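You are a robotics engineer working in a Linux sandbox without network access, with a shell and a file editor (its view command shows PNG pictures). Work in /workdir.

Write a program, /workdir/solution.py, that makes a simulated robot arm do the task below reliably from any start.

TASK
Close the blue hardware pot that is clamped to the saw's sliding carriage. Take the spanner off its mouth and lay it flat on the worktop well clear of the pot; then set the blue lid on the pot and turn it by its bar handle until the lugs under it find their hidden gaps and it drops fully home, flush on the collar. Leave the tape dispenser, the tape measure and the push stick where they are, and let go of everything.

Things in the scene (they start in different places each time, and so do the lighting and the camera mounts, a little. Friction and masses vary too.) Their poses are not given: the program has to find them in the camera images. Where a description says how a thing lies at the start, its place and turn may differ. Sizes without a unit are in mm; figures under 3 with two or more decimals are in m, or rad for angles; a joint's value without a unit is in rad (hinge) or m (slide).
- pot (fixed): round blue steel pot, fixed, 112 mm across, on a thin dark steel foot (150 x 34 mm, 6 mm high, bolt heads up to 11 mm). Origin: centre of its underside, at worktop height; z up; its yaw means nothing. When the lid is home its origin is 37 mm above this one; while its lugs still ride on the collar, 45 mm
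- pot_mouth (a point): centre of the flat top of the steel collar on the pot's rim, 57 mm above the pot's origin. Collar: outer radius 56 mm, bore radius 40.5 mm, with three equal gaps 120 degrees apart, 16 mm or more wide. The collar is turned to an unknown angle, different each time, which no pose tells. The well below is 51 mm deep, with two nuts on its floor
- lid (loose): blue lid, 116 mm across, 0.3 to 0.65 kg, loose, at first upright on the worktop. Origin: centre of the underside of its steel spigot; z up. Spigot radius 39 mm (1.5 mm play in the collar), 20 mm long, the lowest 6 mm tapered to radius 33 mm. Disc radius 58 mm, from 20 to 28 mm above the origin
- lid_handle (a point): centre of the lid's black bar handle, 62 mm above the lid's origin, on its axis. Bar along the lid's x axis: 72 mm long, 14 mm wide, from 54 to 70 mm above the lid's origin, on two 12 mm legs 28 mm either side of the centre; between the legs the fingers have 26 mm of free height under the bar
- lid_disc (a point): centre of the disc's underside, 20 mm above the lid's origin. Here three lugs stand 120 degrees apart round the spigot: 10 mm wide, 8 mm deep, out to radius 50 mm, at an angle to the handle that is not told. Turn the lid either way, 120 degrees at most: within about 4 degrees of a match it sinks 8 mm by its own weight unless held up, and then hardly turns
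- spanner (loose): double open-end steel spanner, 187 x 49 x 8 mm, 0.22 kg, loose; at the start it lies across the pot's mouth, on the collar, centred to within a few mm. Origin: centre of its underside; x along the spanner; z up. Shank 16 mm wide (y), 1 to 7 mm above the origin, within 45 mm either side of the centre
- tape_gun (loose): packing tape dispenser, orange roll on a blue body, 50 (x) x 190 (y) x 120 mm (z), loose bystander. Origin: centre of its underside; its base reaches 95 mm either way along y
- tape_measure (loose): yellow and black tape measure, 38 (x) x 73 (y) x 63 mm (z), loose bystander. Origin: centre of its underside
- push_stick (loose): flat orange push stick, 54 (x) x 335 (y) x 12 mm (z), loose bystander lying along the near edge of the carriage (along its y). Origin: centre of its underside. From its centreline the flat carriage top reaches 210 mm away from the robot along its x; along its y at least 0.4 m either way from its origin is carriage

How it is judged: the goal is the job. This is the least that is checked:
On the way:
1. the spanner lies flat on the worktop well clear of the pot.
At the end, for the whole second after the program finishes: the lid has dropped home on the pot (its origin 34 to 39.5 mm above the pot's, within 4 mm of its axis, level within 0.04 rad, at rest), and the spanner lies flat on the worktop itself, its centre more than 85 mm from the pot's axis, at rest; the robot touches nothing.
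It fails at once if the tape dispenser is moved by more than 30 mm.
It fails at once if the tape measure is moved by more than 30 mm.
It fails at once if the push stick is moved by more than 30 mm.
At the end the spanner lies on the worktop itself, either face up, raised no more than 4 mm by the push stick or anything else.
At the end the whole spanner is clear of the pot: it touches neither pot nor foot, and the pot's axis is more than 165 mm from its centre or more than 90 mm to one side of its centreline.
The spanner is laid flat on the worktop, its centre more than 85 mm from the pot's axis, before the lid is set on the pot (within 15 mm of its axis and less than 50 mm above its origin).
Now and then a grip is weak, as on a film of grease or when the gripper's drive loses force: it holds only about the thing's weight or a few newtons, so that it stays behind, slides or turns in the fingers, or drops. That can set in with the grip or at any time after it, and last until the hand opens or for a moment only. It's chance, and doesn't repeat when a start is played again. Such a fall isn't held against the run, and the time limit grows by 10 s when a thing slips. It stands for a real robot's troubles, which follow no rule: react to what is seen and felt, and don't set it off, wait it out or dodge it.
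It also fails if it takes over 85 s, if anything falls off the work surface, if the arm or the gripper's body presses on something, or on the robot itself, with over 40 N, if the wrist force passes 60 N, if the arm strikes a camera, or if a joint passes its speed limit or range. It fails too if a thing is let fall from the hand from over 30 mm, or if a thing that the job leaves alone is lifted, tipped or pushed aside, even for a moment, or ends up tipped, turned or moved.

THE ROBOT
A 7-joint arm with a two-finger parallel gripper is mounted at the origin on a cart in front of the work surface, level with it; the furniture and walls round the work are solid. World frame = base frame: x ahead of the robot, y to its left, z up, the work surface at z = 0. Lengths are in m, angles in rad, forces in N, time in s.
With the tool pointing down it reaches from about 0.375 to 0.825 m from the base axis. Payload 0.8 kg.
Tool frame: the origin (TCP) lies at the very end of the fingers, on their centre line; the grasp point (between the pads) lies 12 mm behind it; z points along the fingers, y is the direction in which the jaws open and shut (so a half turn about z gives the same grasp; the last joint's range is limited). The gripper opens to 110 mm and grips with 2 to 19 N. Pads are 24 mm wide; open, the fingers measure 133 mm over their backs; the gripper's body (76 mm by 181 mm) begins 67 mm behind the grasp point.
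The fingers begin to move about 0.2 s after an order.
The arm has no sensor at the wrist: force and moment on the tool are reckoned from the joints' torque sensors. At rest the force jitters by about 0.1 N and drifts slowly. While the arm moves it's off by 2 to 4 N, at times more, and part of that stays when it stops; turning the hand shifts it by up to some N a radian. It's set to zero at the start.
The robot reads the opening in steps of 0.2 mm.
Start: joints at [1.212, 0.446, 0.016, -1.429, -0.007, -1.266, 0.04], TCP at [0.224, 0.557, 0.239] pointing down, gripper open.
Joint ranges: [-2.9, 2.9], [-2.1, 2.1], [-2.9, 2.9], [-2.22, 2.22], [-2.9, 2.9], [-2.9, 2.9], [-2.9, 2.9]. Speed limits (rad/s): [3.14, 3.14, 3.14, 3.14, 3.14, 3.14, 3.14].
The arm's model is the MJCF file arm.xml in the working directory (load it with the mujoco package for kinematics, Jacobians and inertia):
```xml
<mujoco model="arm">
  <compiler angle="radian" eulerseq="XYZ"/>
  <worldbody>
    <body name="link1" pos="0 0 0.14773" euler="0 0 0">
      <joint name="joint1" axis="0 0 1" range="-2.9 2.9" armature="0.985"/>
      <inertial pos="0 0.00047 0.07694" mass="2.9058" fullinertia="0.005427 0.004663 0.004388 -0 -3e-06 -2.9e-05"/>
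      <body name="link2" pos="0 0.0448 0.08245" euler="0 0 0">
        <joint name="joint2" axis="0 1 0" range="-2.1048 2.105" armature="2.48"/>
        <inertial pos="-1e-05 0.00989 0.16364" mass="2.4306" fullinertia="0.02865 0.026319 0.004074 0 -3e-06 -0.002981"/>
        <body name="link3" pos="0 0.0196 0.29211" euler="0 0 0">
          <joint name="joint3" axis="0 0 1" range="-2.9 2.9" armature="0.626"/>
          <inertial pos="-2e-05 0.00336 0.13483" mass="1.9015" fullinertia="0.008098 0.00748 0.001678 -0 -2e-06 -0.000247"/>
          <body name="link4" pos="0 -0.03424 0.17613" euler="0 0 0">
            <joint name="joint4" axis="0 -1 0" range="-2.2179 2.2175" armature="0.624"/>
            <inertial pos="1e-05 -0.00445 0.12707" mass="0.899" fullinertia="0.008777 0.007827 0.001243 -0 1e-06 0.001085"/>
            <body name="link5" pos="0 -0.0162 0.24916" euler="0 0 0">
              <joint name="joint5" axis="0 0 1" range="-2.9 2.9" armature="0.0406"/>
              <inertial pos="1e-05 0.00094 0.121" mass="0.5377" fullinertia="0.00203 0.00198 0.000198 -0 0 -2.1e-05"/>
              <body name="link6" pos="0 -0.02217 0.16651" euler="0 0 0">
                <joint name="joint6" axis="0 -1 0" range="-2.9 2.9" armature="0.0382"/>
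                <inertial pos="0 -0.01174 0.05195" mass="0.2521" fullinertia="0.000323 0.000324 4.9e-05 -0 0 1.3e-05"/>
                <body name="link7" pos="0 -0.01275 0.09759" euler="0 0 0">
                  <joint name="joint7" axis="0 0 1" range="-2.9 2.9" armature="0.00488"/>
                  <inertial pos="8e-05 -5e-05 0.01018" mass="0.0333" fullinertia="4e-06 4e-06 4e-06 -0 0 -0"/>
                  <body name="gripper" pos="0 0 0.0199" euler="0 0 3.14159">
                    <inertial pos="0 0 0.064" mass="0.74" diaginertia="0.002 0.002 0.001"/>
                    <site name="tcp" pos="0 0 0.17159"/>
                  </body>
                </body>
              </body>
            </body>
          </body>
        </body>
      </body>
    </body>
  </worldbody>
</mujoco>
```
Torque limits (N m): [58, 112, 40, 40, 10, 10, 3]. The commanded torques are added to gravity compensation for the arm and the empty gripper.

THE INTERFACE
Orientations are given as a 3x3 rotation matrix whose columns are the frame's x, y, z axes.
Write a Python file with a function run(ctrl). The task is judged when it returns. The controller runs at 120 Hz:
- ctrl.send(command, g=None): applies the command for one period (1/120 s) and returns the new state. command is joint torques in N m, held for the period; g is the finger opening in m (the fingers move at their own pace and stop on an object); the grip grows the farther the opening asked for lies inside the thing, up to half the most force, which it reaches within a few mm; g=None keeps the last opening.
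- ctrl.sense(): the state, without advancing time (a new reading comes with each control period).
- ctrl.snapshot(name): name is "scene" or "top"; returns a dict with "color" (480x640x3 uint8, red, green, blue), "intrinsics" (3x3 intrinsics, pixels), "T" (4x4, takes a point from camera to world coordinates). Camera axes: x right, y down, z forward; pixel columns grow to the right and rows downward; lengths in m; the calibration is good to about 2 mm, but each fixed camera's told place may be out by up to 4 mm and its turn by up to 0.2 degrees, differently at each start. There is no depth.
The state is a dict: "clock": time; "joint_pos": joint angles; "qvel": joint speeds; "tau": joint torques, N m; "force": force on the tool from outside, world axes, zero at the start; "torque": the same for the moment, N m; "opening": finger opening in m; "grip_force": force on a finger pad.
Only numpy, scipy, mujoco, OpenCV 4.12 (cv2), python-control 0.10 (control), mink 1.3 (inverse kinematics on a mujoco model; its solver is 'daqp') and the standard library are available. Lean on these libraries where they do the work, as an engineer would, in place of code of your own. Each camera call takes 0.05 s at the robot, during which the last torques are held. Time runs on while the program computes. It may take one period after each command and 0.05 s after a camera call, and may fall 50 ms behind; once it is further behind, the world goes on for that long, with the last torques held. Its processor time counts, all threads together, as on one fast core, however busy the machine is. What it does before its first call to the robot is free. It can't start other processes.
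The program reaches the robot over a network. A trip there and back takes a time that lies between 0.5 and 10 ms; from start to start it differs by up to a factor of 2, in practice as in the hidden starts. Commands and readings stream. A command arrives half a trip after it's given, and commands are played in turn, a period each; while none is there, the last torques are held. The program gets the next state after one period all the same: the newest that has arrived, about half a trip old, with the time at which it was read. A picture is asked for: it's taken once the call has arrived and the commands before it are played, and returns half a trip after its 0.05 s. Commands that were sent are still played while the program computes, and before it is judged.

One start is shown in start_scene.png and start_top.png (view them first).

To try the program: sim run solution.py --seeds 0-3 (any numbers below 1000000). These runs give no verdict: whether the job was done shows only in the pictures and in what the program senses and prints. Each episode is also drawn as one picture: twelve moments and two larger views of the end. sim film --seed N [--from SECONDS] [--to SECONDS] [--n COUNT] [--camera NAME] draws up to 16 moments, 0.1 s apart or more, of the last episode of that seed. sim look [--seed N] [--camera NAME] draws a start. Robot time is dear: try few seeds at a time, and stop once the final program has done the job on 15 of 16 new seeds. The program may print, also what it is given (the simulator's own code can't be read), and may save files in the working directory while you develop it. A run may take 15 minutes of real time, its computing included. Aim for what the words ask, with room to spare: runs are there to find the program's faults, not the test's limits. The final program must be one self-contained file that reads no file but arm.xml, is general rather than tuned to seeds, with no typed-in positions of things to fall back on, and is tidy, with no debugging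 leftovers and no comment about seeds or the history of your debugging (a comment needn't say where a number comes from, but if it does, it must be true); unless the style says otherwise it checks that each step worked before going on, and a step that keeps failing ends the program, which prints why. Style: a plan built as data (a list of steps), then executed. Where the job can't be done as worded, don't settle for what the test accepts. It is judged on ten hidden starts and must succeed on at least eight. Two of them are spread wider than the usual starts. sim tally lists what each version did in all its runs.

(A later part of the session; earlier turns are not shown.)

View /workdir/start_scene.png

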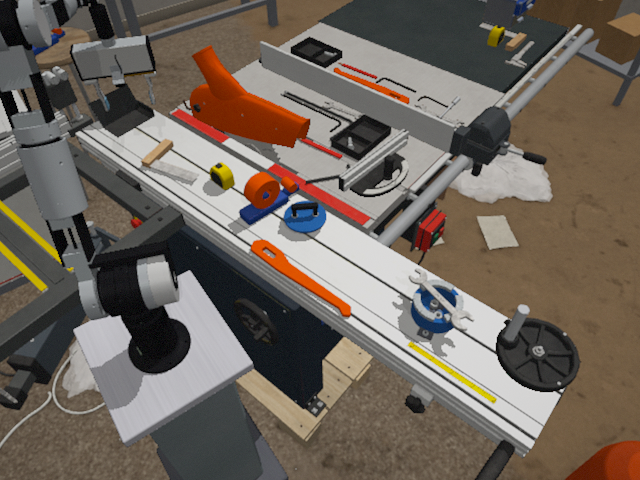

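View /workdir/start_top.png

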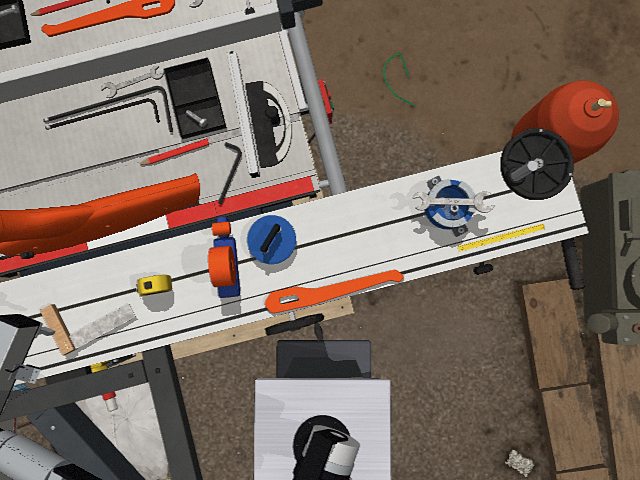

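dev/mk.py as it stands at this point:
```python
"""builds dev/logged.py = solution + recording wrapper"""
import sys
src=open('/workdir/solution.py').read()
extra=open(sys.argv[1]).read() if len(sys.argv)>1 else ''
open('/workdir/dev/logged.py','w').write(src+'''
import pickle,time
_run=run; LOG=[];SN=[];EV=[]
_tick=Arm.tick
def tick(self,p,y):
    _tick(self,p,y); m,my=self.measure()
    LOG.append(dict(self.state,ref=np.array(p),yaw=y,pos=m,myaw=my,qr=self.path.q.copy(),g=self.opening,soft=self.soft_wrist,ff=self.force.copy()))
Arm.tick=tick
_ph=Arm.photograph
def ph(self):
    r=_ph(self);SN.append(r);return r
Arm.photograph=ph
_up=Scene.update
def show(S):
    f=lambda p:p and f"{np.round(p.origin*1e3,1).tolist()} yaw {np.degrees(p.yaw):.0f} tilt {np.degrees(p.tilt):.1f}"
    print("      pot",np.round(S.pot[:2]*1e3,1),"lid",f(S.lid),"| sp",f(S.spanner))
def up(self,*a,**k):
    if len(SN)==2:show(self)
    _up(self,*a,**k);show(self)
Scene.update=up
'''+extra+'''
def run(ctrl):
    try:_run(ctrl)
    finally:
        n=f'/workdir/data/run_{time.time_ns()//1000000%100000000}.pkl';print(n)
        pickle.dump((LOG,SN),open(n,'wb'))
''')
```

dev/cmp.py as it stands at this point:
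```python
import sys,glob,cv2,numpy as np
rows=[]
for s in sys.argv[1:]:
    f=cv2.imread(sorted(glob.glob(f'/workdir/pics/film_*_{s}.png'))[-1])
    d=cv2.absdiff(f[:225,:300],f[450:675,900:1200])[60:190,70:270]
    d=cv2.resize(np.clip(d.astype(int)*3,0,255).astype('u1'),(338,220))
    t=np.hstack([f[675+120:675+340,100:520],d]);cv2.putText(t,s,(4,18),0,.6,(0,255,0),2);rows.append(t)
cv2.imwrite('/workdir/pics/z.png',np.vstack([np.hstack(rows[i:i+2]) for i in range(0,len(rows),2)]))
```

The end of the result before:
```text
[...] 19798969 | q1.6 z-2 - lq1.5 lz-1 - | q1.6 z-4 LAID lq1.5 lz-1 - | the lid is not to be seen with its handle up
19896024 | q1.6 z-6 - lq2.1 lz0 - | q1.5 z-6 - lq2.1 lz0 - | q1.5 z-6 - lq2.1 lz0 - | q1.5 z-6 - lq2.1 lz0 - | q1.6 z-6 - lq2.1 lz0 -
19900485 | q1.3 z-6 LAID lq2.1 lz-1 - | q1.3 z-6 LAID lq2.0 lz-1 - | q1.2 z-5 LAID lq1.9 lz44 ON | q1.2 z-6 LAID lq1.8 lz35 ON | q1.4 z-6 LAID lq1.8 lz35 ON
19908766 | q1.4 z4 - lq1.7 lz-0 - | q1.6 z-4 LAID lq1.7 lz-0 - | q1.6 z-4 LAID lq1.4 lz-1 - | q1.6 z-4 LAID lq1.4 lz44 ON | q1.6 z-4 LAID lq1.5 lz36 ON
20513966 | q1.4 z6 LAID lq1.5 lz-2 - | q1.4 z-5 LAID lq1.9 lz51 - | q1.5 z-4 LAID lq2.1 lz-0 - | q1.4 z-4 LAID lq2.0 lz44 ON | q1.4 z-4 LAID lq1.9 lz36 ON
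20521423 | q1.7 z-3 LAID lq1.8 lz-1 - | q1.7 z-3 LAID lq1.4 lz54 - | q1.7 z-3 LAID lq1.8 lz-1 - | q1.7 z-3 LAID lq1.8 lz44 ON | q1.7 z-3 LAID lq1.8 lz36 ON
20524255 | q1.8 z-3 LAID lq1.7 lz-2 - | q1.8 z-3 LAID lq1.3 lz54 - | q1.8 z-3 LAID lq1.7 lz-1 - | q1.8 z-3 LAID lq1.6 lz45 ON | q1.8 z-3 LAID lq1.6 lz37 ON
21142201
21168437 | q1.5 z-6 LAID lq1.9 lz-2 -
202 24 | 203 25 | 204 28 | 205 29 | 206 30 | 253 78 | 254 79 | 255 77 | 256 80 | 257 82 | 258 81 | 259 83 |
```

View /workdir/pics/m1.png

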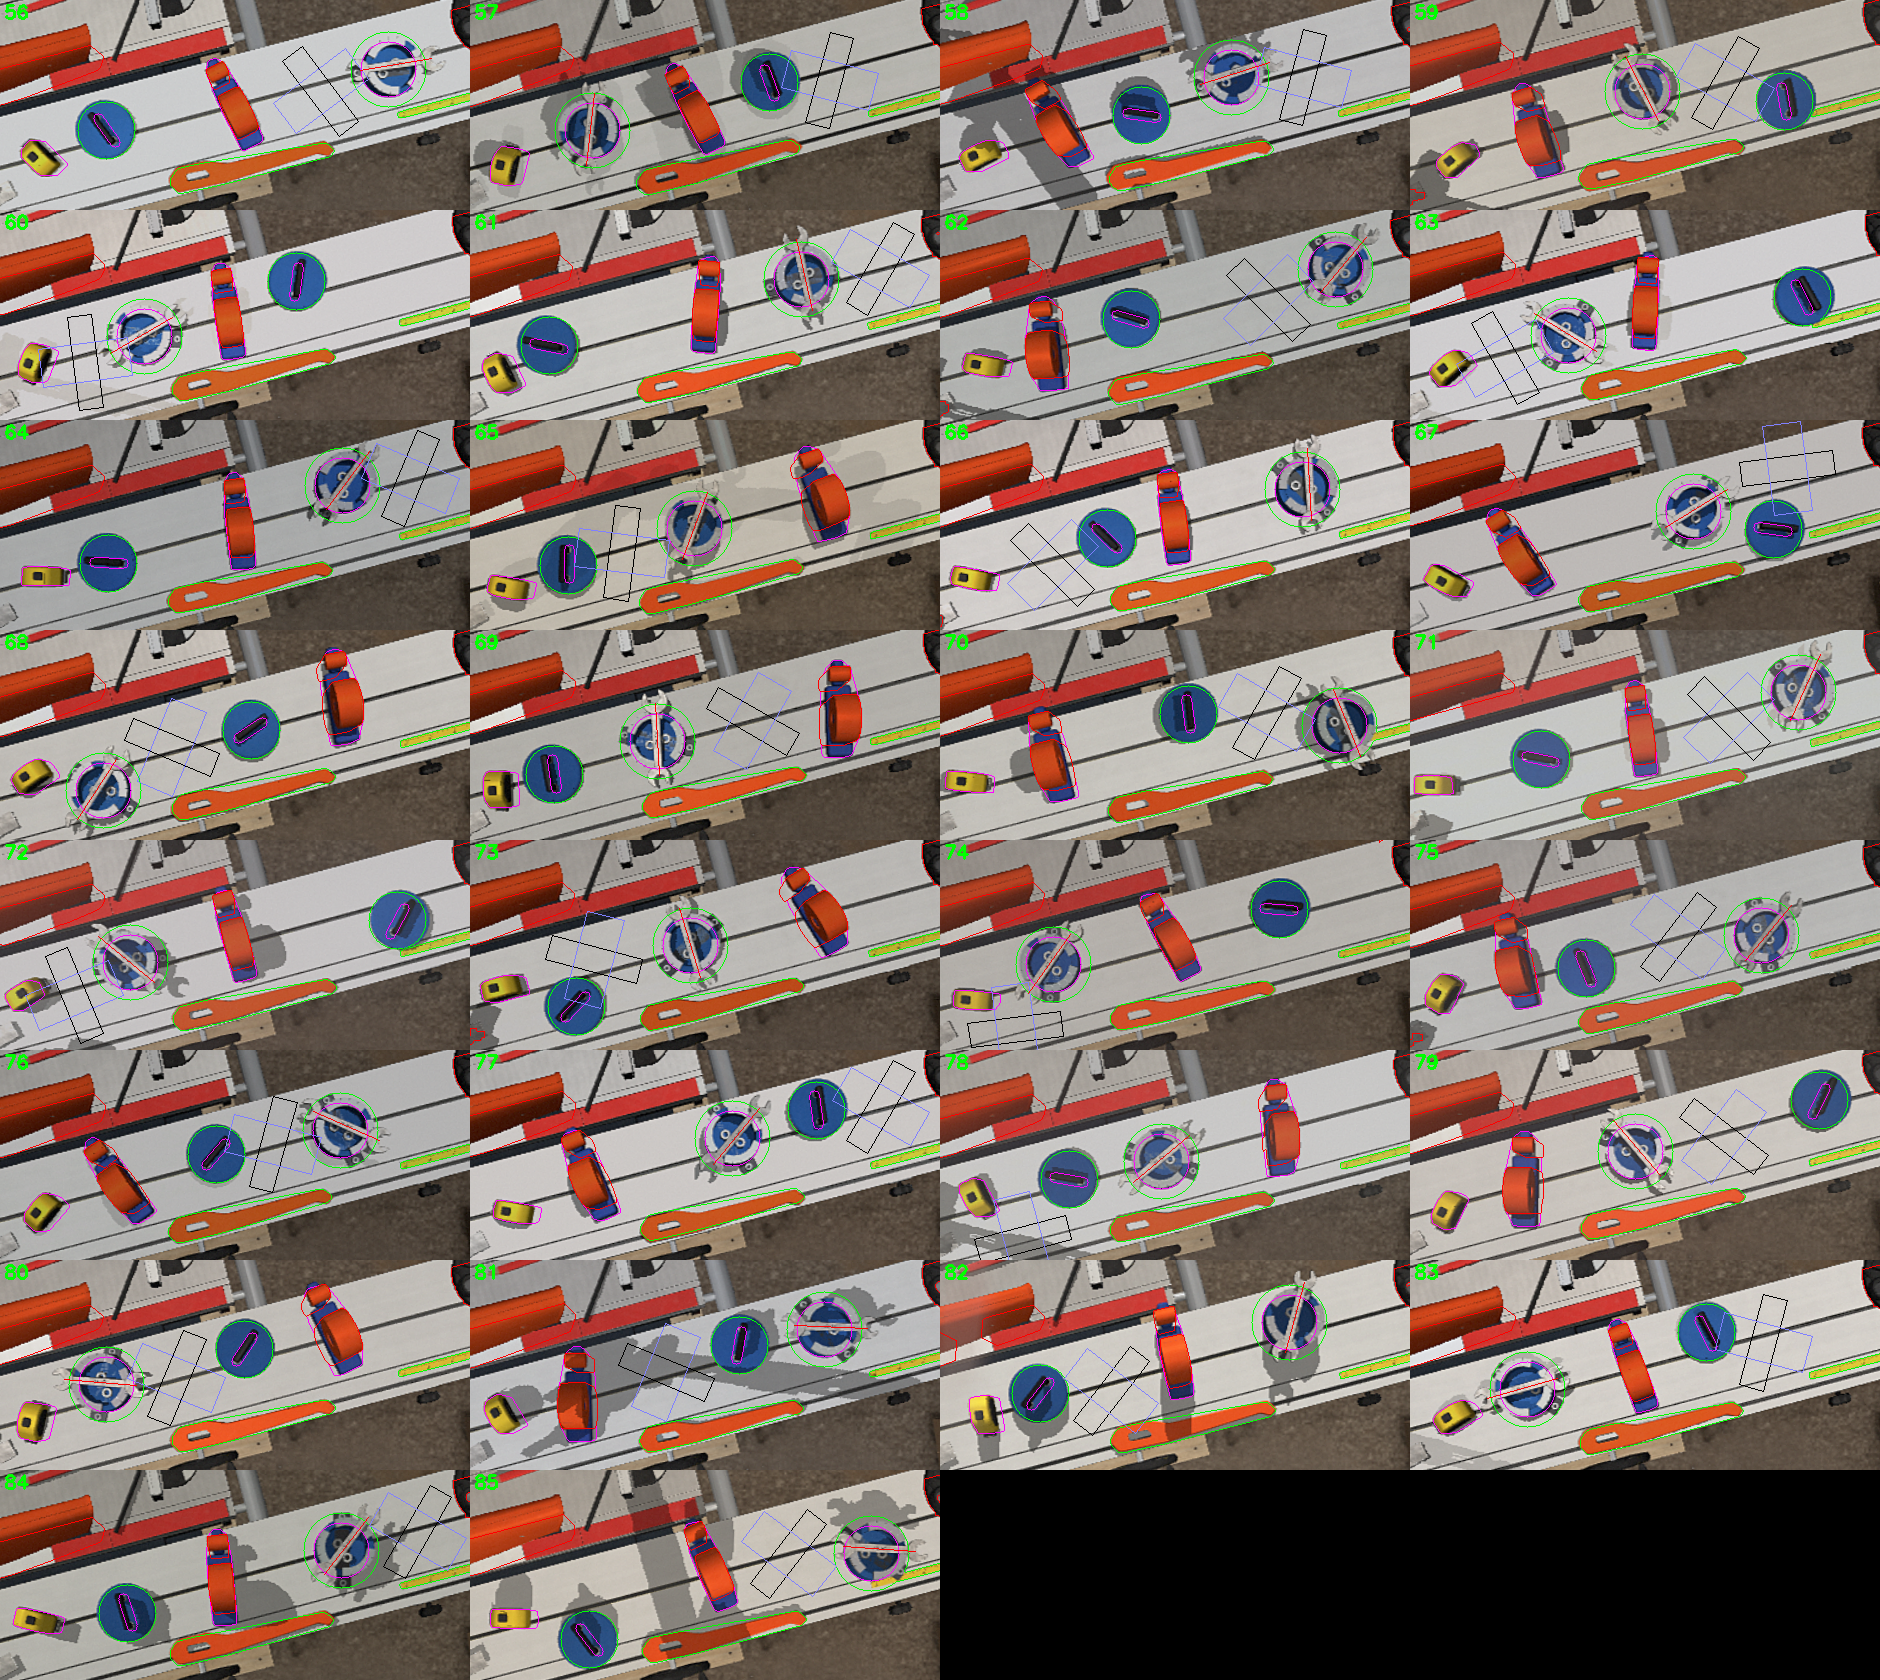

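```bash
cd /workdir; md5sum solution.py; python dev/mk.py; (sim run dev/logged.py --seeds 110-111; sim run dev/logged.py --seeds 253,258) | grep -v drawn
```

```text
50519547c6512415a6c752d444cb2387  solution.py
seed 110: ran (39.83 s, 1.69 s of it while the program computed)
  peaks (forces smoothed over 0.04 s; joint_speed as a share of its limit): {'wrist_N': 7.48, 'joint_speed': 0.55}
  printed:
      0.0 s: lay the spanner on the worktop
          pot [ 528.2 -203.9] lid [402.8, 223.1, -1.4] yaw 17 tilt 0.4 | sp [529.1, -202.8, 57.0] yaw 143 tilt 0.0
          pot [ 528.2 -203.9] lid [402.9, 223.2, -1.5] yaw 17 tilt 0.3 | sp [564.1, -363.2, -5.8] yaw 151 tilt 0.6
     11.4 s: set the lid on the pot
          pot [ 528.2 -203.9] lid [527.7, -203.3, 43.8] yaw 15 tilt 0.2 | sp [567.8, -359.4, -2.5] yaw 148 tilt 0.0
     24.0 s: turn the lid home
          pot [ 528.2 -203.9] lid [528.5, -204.8, 35.7] yaw 126 tilt 2.2 | sp [565.3, -358.6, -2.5] yaw 149 tilt 0.1
    Done: the lid is home, 37.0 mm above the pot's origin, and the spanner lies 159 mm from the pot's axis.
    /workdir/data/run_21660089.pkl
seed 111: ran (39.05 s, 1.64 s of it while the program computed)
  peaks (forces smoothed over 0.04 s; joint_speed as a share of its limit): {'wrist_N': 7.24, 'joint_speed': 0.57}
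  printed:
      0.0 s: lay the spanner on the worktop
          pot [ 522.  -323.8] lid [349.7, 240.2, -0.1] yaw 38 tilt 0.4 | sp [524.4, -323.9, 57.0] yaw 86 tilt 0.0
          pot [ 522.  -323.8] lid [349.7, 240.1, -0.0] yaw 38 tilt 0.4 | sp [526.3, -159.3, -3.8] yaw 143 tilt 0.2
     10.7 s: set the lid on the pot
          pot [ 522.  -323.8] lid [521.7, -324.8, 44.5] yaw 39 tilt 0.9 | sp [526.2, -159.3, -3.4] yaw 143 tilt 0.0
     23.8 s: turn the lid home
          pot [ 522.  -323.8] lid [522.2, -324.5, 36.8] yaw 123 tilt 1.6 | sp [525.8, -159.2, -3.2] yaw 143 tilt 0.0
    Done: the lid is home, 37.0 mm above the pot's origin, and the spanner lies 165 mm from the pot's axis.
    /workdir/data/run_21653967.pkl
2 run
seed 253: ran (34.53 s, 2.17 s of it while the program computed)
  peaks (forces smoothed over 0.04 s; joint_speed as a share of its limit): {'wrist_N': 6.28, 'joint_speed': 0.57}
  printed:
      0.0 s: lay the spanner on the worktop
          pot [466.6  36.5] lid [429.8, 220.7, -0.5] yaw 79 tilt 0.8 | sp [465.9, 36.0, 57.0] yaw 130 tilt 0.0
          pot [466.6  36.5] lid [429.7, 220.7, -0.5] yaw 79 tilt 0.6 | sp [308.1, 318.3, -5.4] yaw 107 tilt 1.7
     11.1 s: set the lid on the pot
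          pot [466.6  36.5] lid [465.2, 36.4, 46.2] yaw 77 tilt 1.9 | sp [308.5, 316.5, -4.6] yaw 107 tilt 2.0
     21.6 s: turn the lid home
          pot [466.6  36.5] lid [465.7, 35.8, 38.1] yaw 95 tilt 1.2 | sp [308.5, 316.2, -4.3] yaw 107 tilt 1.9
    Done: the lid is home, 37.0 mm above the pot's origin, and the spanner lies 321 mm from the pot's axis.
    /workdir/data/run_21739472.pkl
seed 258: ran (36.58 s, 1.64 s of it while the program computed)
  peaks (forces smoothed over 0.04 s; joint_speed as a share of its limit): {'wrist_N': 8.65, 'joint_speed': 0.57}
  printed:
      0.0 s: lay the spanner on the worktop
          pot [ 549.2 -230.2] lid [518.5, -59.2, 0.3] yaw 169 tilt 0.5 | sp [546.4, -230.0, 57.0] yaw 87 tilt 0.0
          pot [ 549.2 -230.2] lid [518.5, -59.2, 0.3] yaw 169 tilt 0.6 | sp [463.8, 83.8, 3.0] yaw 71 tilt 5.7
     11.0 s: set the lid on the pot
          pot [ 549.2 -230.2] lid [549.0, -229.4, 44.0] yaw -10 tilt 0.4 | sp [463.8, 83.9, 3.6] yaw 71 tilt 5.7
     22.3 s: turn the lid home
          pot [ 549.2 -230.2] lid [549.5, -230.4, 35.5] yaw 36 tilt 0.5 | sp [463.8, 83.7, 2.7] yaw 71 tilt 5.9
    Done: the lid is home, 37.0 mm above the pot's origin, and the spanner lies 325 mm from the pot's axis.
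    /workdir/data/run_21735597.pkl
2 run
```

```bash
cd /workdir; (sim run solution.py --seeds 300-303; sim run solution.py --seeds 304-307) | grep -v -e drawn -e printed; python dev/cmp.py $(seq 300 307)
```

View /workdir/pics/z.png

```text
seed 300: ran (36.35 s, 2.62 s of it while the program computed)
  peaks (forces smoothed over 0.04 s; joint_speed as a share of its limit): {'wrist_N': 7.4, 'joint_speed': 0.57}
      0.0 s: lay the spanner on the worktop
     10.9 s: set the lid on the pot
     21.8 s: turn the lid home
    Done: the lid is home, 37.0 mm above the pot's origin, and the spanner lies 316 mm from the pot's axis.
seed 301: ran (38.38 s, 2.23 s of it while the program computed)
  peaks (forces smoothed over 0.04 s; joint_speed as a share of its limit): {'wrist_N': 8.07, 'joint_speed': 0.57}
      0.0 s: lay the spanner on the worktop
     11.3 s: set the lid on the pot
     22.6 s: turn the lid home
    Done: the lid is home, 37.0 mm above the pot's origin, and the spanner lies 330 mm from the pot's axis.
seed 302: ran (34.11 s, 2.03 s of it while the program computed)
  peaks (forces smoothed over 0.04 s; joint_speed as a share of its limit): {'wrist_N': 7.35, 'joint_speed': 0.57}
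      0.0 s: lay the spanner on the worktop
     10.2 s: set the lid on the pot
     20.5 s: turn the lid home
    Done: the lid is home, 37.0 mm above the pot's origin, and the spanner lies 135 mm from the pot's axis.
seed 303: ran (37.61 s, 1.93 s of it while the program computed)
  peaks (forces smoothed over 0.04 s; joint_speed as a share of its limit): {'wrist_N': 8.8, 'joint_speed': 0.56}
      0.0 s: lay the spanner on the worktop
     10.6 s: set the lid on the pot
     22.4 s: turn the lid home
    Done: the lid is home, 37.0 mm above the pot's origin, and the spanner lies 158 mm from the pot's axis.
4 run
seed 304: ran (37.56 s, 2.36 s of it while the program computed)
  peaks (forces smoothed over 0.04 s; joint_speed as a share of its limit): {'wrist_N': 7.47, 'joint_speed': 0.57}
      0.0 s: lay the spanner on the worktop
     11.4 s: set the lid on the pot
     23.2 s: turn the lid home
    Done: the lid is home, 37.0 mm above the pot's origin, and the spanner lies 205 mm from the pot's axis.
seed 305: ran (37.41 s, 2.64 s of it while the program computed)
  peaks (forces smoothed over 0.04 s; joint_speed as a share of its limit): {'wrist_N': 8.29, 'joint_speed': 0.57}
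      0.0 s: lay the spanner on the worktop
     11.1 s: set the lid on the pot
     23.1 s: turn the lid home
    Done: the lid is home, 37.0 mm above the pot's origin, and the spanner lies 165 mm from the pot's axis.
seed 306: ran (35.79 s, 1.94 s of it while the program computed)
  peaks (forces smoothed over 0.04 s; joint_speed as a share of its limit): {'wrist_N': 7.22, 'joint_speed': 0.57}
      0.0 s: lay the spanner on the worktop
      9.5 s: set the lid on the pot
     20.5 s: turn the lid home
    Done: the lid is home, 37.0 mm above the pot's origin, and the spanner lies 162 mm from the pot's axis.
seed 307: ran (37.04 s, 1.97 s of it while the program computed)
  peaks (forces smoothed over 0.04 s; joint_speed as a share of its limit): {'wrist_N': 6.34, 'joint_speed': 0.55}
      0.0 s: lay the spanner on the worktop
     10.8 s: set the lid on the pot
     22.7 s: turn the lid home
    Done: the lid is home, 37.1 mm above the pot's origin, and the spanner lies 182 mm from the pot's axis.
4 run
```

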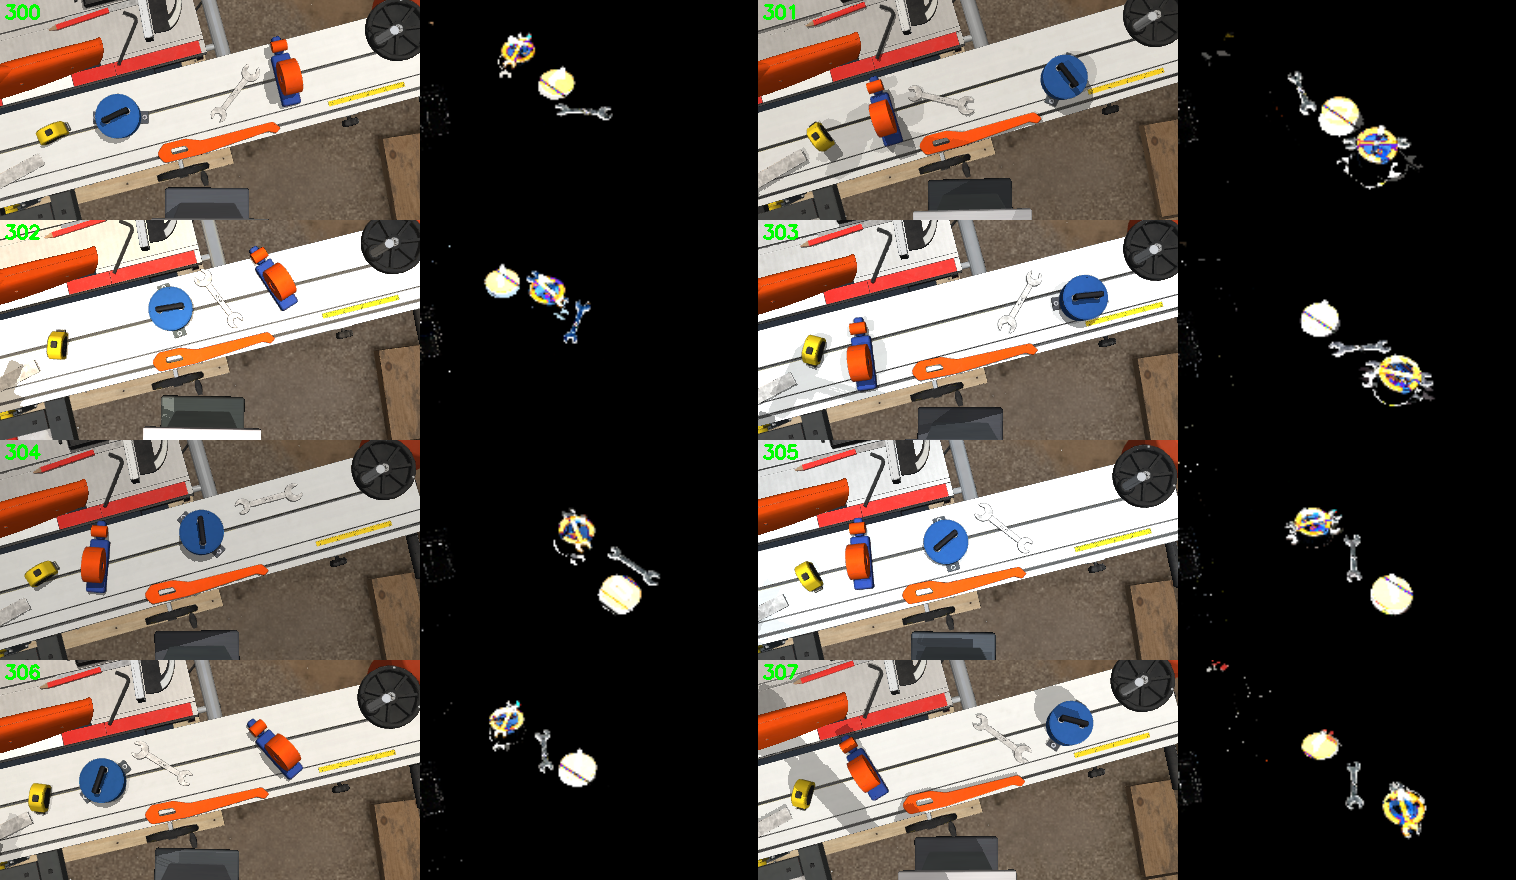

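```bash
cd /workdir; (sim run solution.py --seeds 308-311; sim run solution.py --seeds 312-315) | grep -v -e drawn -e printed; python dev/cmp.py $(seq 308 315); md5sum solution.py; sim tally
```

View /workdir/pics/z.png

```text
seed 308: ran (37.23 s, 2.14 s of it while the program computed)
  peaks (forces smoothed over 0.04 s; joint_speed as a share of its limit): {'wrist_N': 8.05, 'joint_speed': 0.57}
      0.0 s: lay the spanner on the worktop
      9.6 s: set the lid on the pot
     23.0 s: turn the lid home
    Done: the lid is home, 37.0 mm above the pot's origin, and the spanner lies 162 mm from the pot's axis.
seed 309: ran (35.93 s, 2.73 s of it while the program computed)
  peaks (forces smoothed over 0.04 s; joint_speed as a share of its limit): {'wrist_N': 7.82, 'joint_speed': 0.55}
      0.0 s: lay the spanner on the worktop
     10.9 s: set the lid on the pot
     22.2 s: turn the lid home
    Done: the lid is home, 37.0 mm above the pot's origin, and the spanner lies 173 mm from the pot's axis.
seed 310: ran (39.37 s, 2.4 s of it while the program computed)
  peaks (forces smoothed over 0.04 s; joint_speed as a share of its limit): {'wrist_N': 8.25, 'joint_speed': 0.6}
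      0.0 s: lay the spanner on the worktop
     12.8 s: set the lid on the pot
     25.9 s: turn the lid home
    Done: the lid is home, 37.0 mm above the pot's origin, and the spanner lies 417 mm from the pot's axis.
seed 311: ran (40.49 s, 2.51 s of it while the program computed)
  peaks (forces smoothed over 0.04 s; joint_speed as a share of its limit): {'wrist_N': 7.35, 'joint_speed': 0.57}
      0.0 s: lay the spanner on the worktop
     12.2 s: set the lid on the pot
     25.5 s: turn the lid home
    Done: the lid is home, 37.0 mm above the pot's origin, and the spanner lies 392 mm from the pot's axis.
4 run
seed 312: ran (35.51 s, 2.37 s of it while the program computed)
  peaks (forces smoothed over 0.04 s; joint_speed as a share of its limit): {'wrist_N': 6.68, 'joint_speed': 0.57}
      0.0 s: lay the spanner on the worktop
     10.5 s: set the lid on the pot
     22.1 s: turn the lid home
    Done: the lid is home, 37.0 mm above the pot's origin, and the spanner lies 169 mm from the pot's axis.
seed 313: ran (34.61 s, 2.57 s of it while the program computed)
  peaks (forces smoothed over 0.04 s; joint_speed as a share of its limit): {'wrist_N': 7.49, 'joint_speed': 0.57}
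      0.0 s: lay the spanner on the worktop
     10.2 s: set the lid on the pot
     21.0 s: turn the lid home
    Done: the lid is home, 37.0 mm above the pot's origin, and the spanner lies 144 mm from the pot's axis.
seed 314: ran (37.11 s, 2.59 s of it while the program computed)
  peaks (forces smoothed over 0.04 s; joint_speed as a share of its limit): {'wrist_N': 8.28, 'joint_speed': 0.59}
      0.0 s: lay the spanner on the worktop
     10.0 s: set the lid on the pot
     22.5 s: turn the lid home
    Done: the lid is home, 37.0 mm above the pot's origin, and the spanner lies 155 mm from the pot's axis.
seed 315: ran (35.88 s, 2.69 s of it while the program computed)
  peaks (forces smoothed over 0.04 s; joint_speed as a share of its limit): {'wrist_N': 7.29, 'joint_speed': 0.58}
      0.0 s: lay the spanner on the worktop
     10.7 s: set the lid on the pot
     24.0 s: turn the lid home
    Done: the lid is home, 37.0 mm above the pot's origin, and the spanner lies 128 mm from the pot's axis.
4 run
50519547c6512415a6c752d444cb2387  solution.py
versions 1-1: 4 runs
version 2, dev/cap.py: 80 runs, on seeds 4-23,200-259; peak wrist force 0 N, highest fall 0 mm, largest shift of a thing to be left alone 0 mm
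version 3, dev/ident.py: 1 runs, on seeds 0; peak wrist force 2 N, highest fall 0 mm, largest shift of a thing to be left alone 0 mm
version 4, dev/logged.py: 1 runs, on seeds 0; peak wrist force 9 N, highest fall 0 mm, largest shift of a thing to be left alone 0 mm
version 5, dev/logged.py: 4 runs, on seeds 1-4; peak wrist force 8 N, highest fall 1 mm, largest shift of a thing to be left alone 0 mm
version 6, dev/logged.py: 4 runs, on seeds 5-8; peak wrist force 10 N, highest fall 1 mm, largest shift of a thing to be left alone 0 mm
version 7, dev/logged.py: 4 runs, on seeds 5-8; peak wrist force 46 N, highest fall 882 mm, largest shift of a thing to be left alone 12 mm
version 8, dev/logged.py: 4 runs, on seeds 8-11; peak wrist force 32 N, highest fall 127 mm, largest shift of a thing to be left alone 4 mm
version 9, dev/logged.py: 3 runs, on seeds 12-14; peak wrist force 9 N, highest fall 1 mm, largest shift of a thing to be left alone 0 mm
version 10, solution.py: 16 runs, on seeds 100-115; peak wrist force 9 N, highest fall 2 mm, largest shift of a thing to be left alone 0 mm
version 11, dev/logged.py: 2 runs, on seeds 110-111; peak wrist force 3 N, highest fall 0 mm, largest shift of a thing to be left alone 0 mm
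version 12, dev/logged.py: 4 runs, on seeds 110-111,253,258; peak wrist force 9 N, highest fall 1 mm, largest shift of a thing to be left alone 0 mm
version 13, solution.py as it stands: 16 runs, on seeds 300-315; peak wrist force 9 N, highest fall 3 mm, largest shift of a thing to be left alone 0 mm
```

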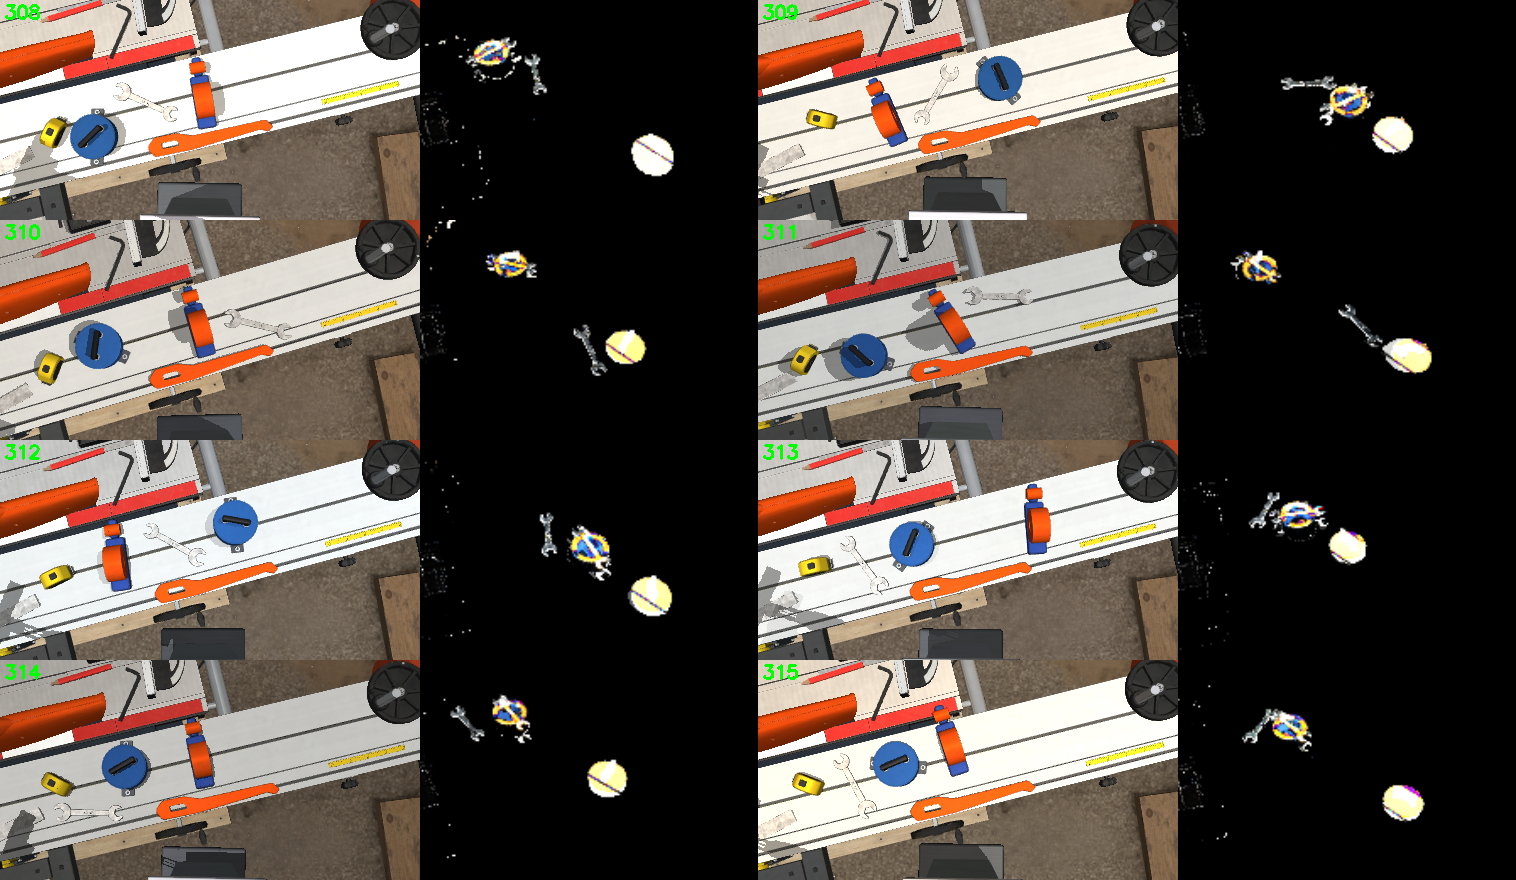

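```bash
cd /workdir; grep -n -i -E "print\(|seed|debug|todo|open\(|pickle" solution.py; awk 'length>120' solution.py | wc -l; wc -l solution.py; md5sum solution.py
```

```text
153:        maxiter=generations, mutation=(0.4, 0.9), recombination=0.9, tol=1e-4, seed=0,
1056:        print(f"{job.arm.state['clock']:5.1f} s: {step.name}")
1061:            print(f"{job.arm.state['clock']:5.1f} s: {failure}")
1071:        print(f"Stopped: {failure}.")
1074:        print(f"Done: the lid is home, {1000 * job.lid_height:.1f} mm above the pot's origin, "
0
1075 solution.py
50519547c6512415a6c752d444cb2387  solution.py
```

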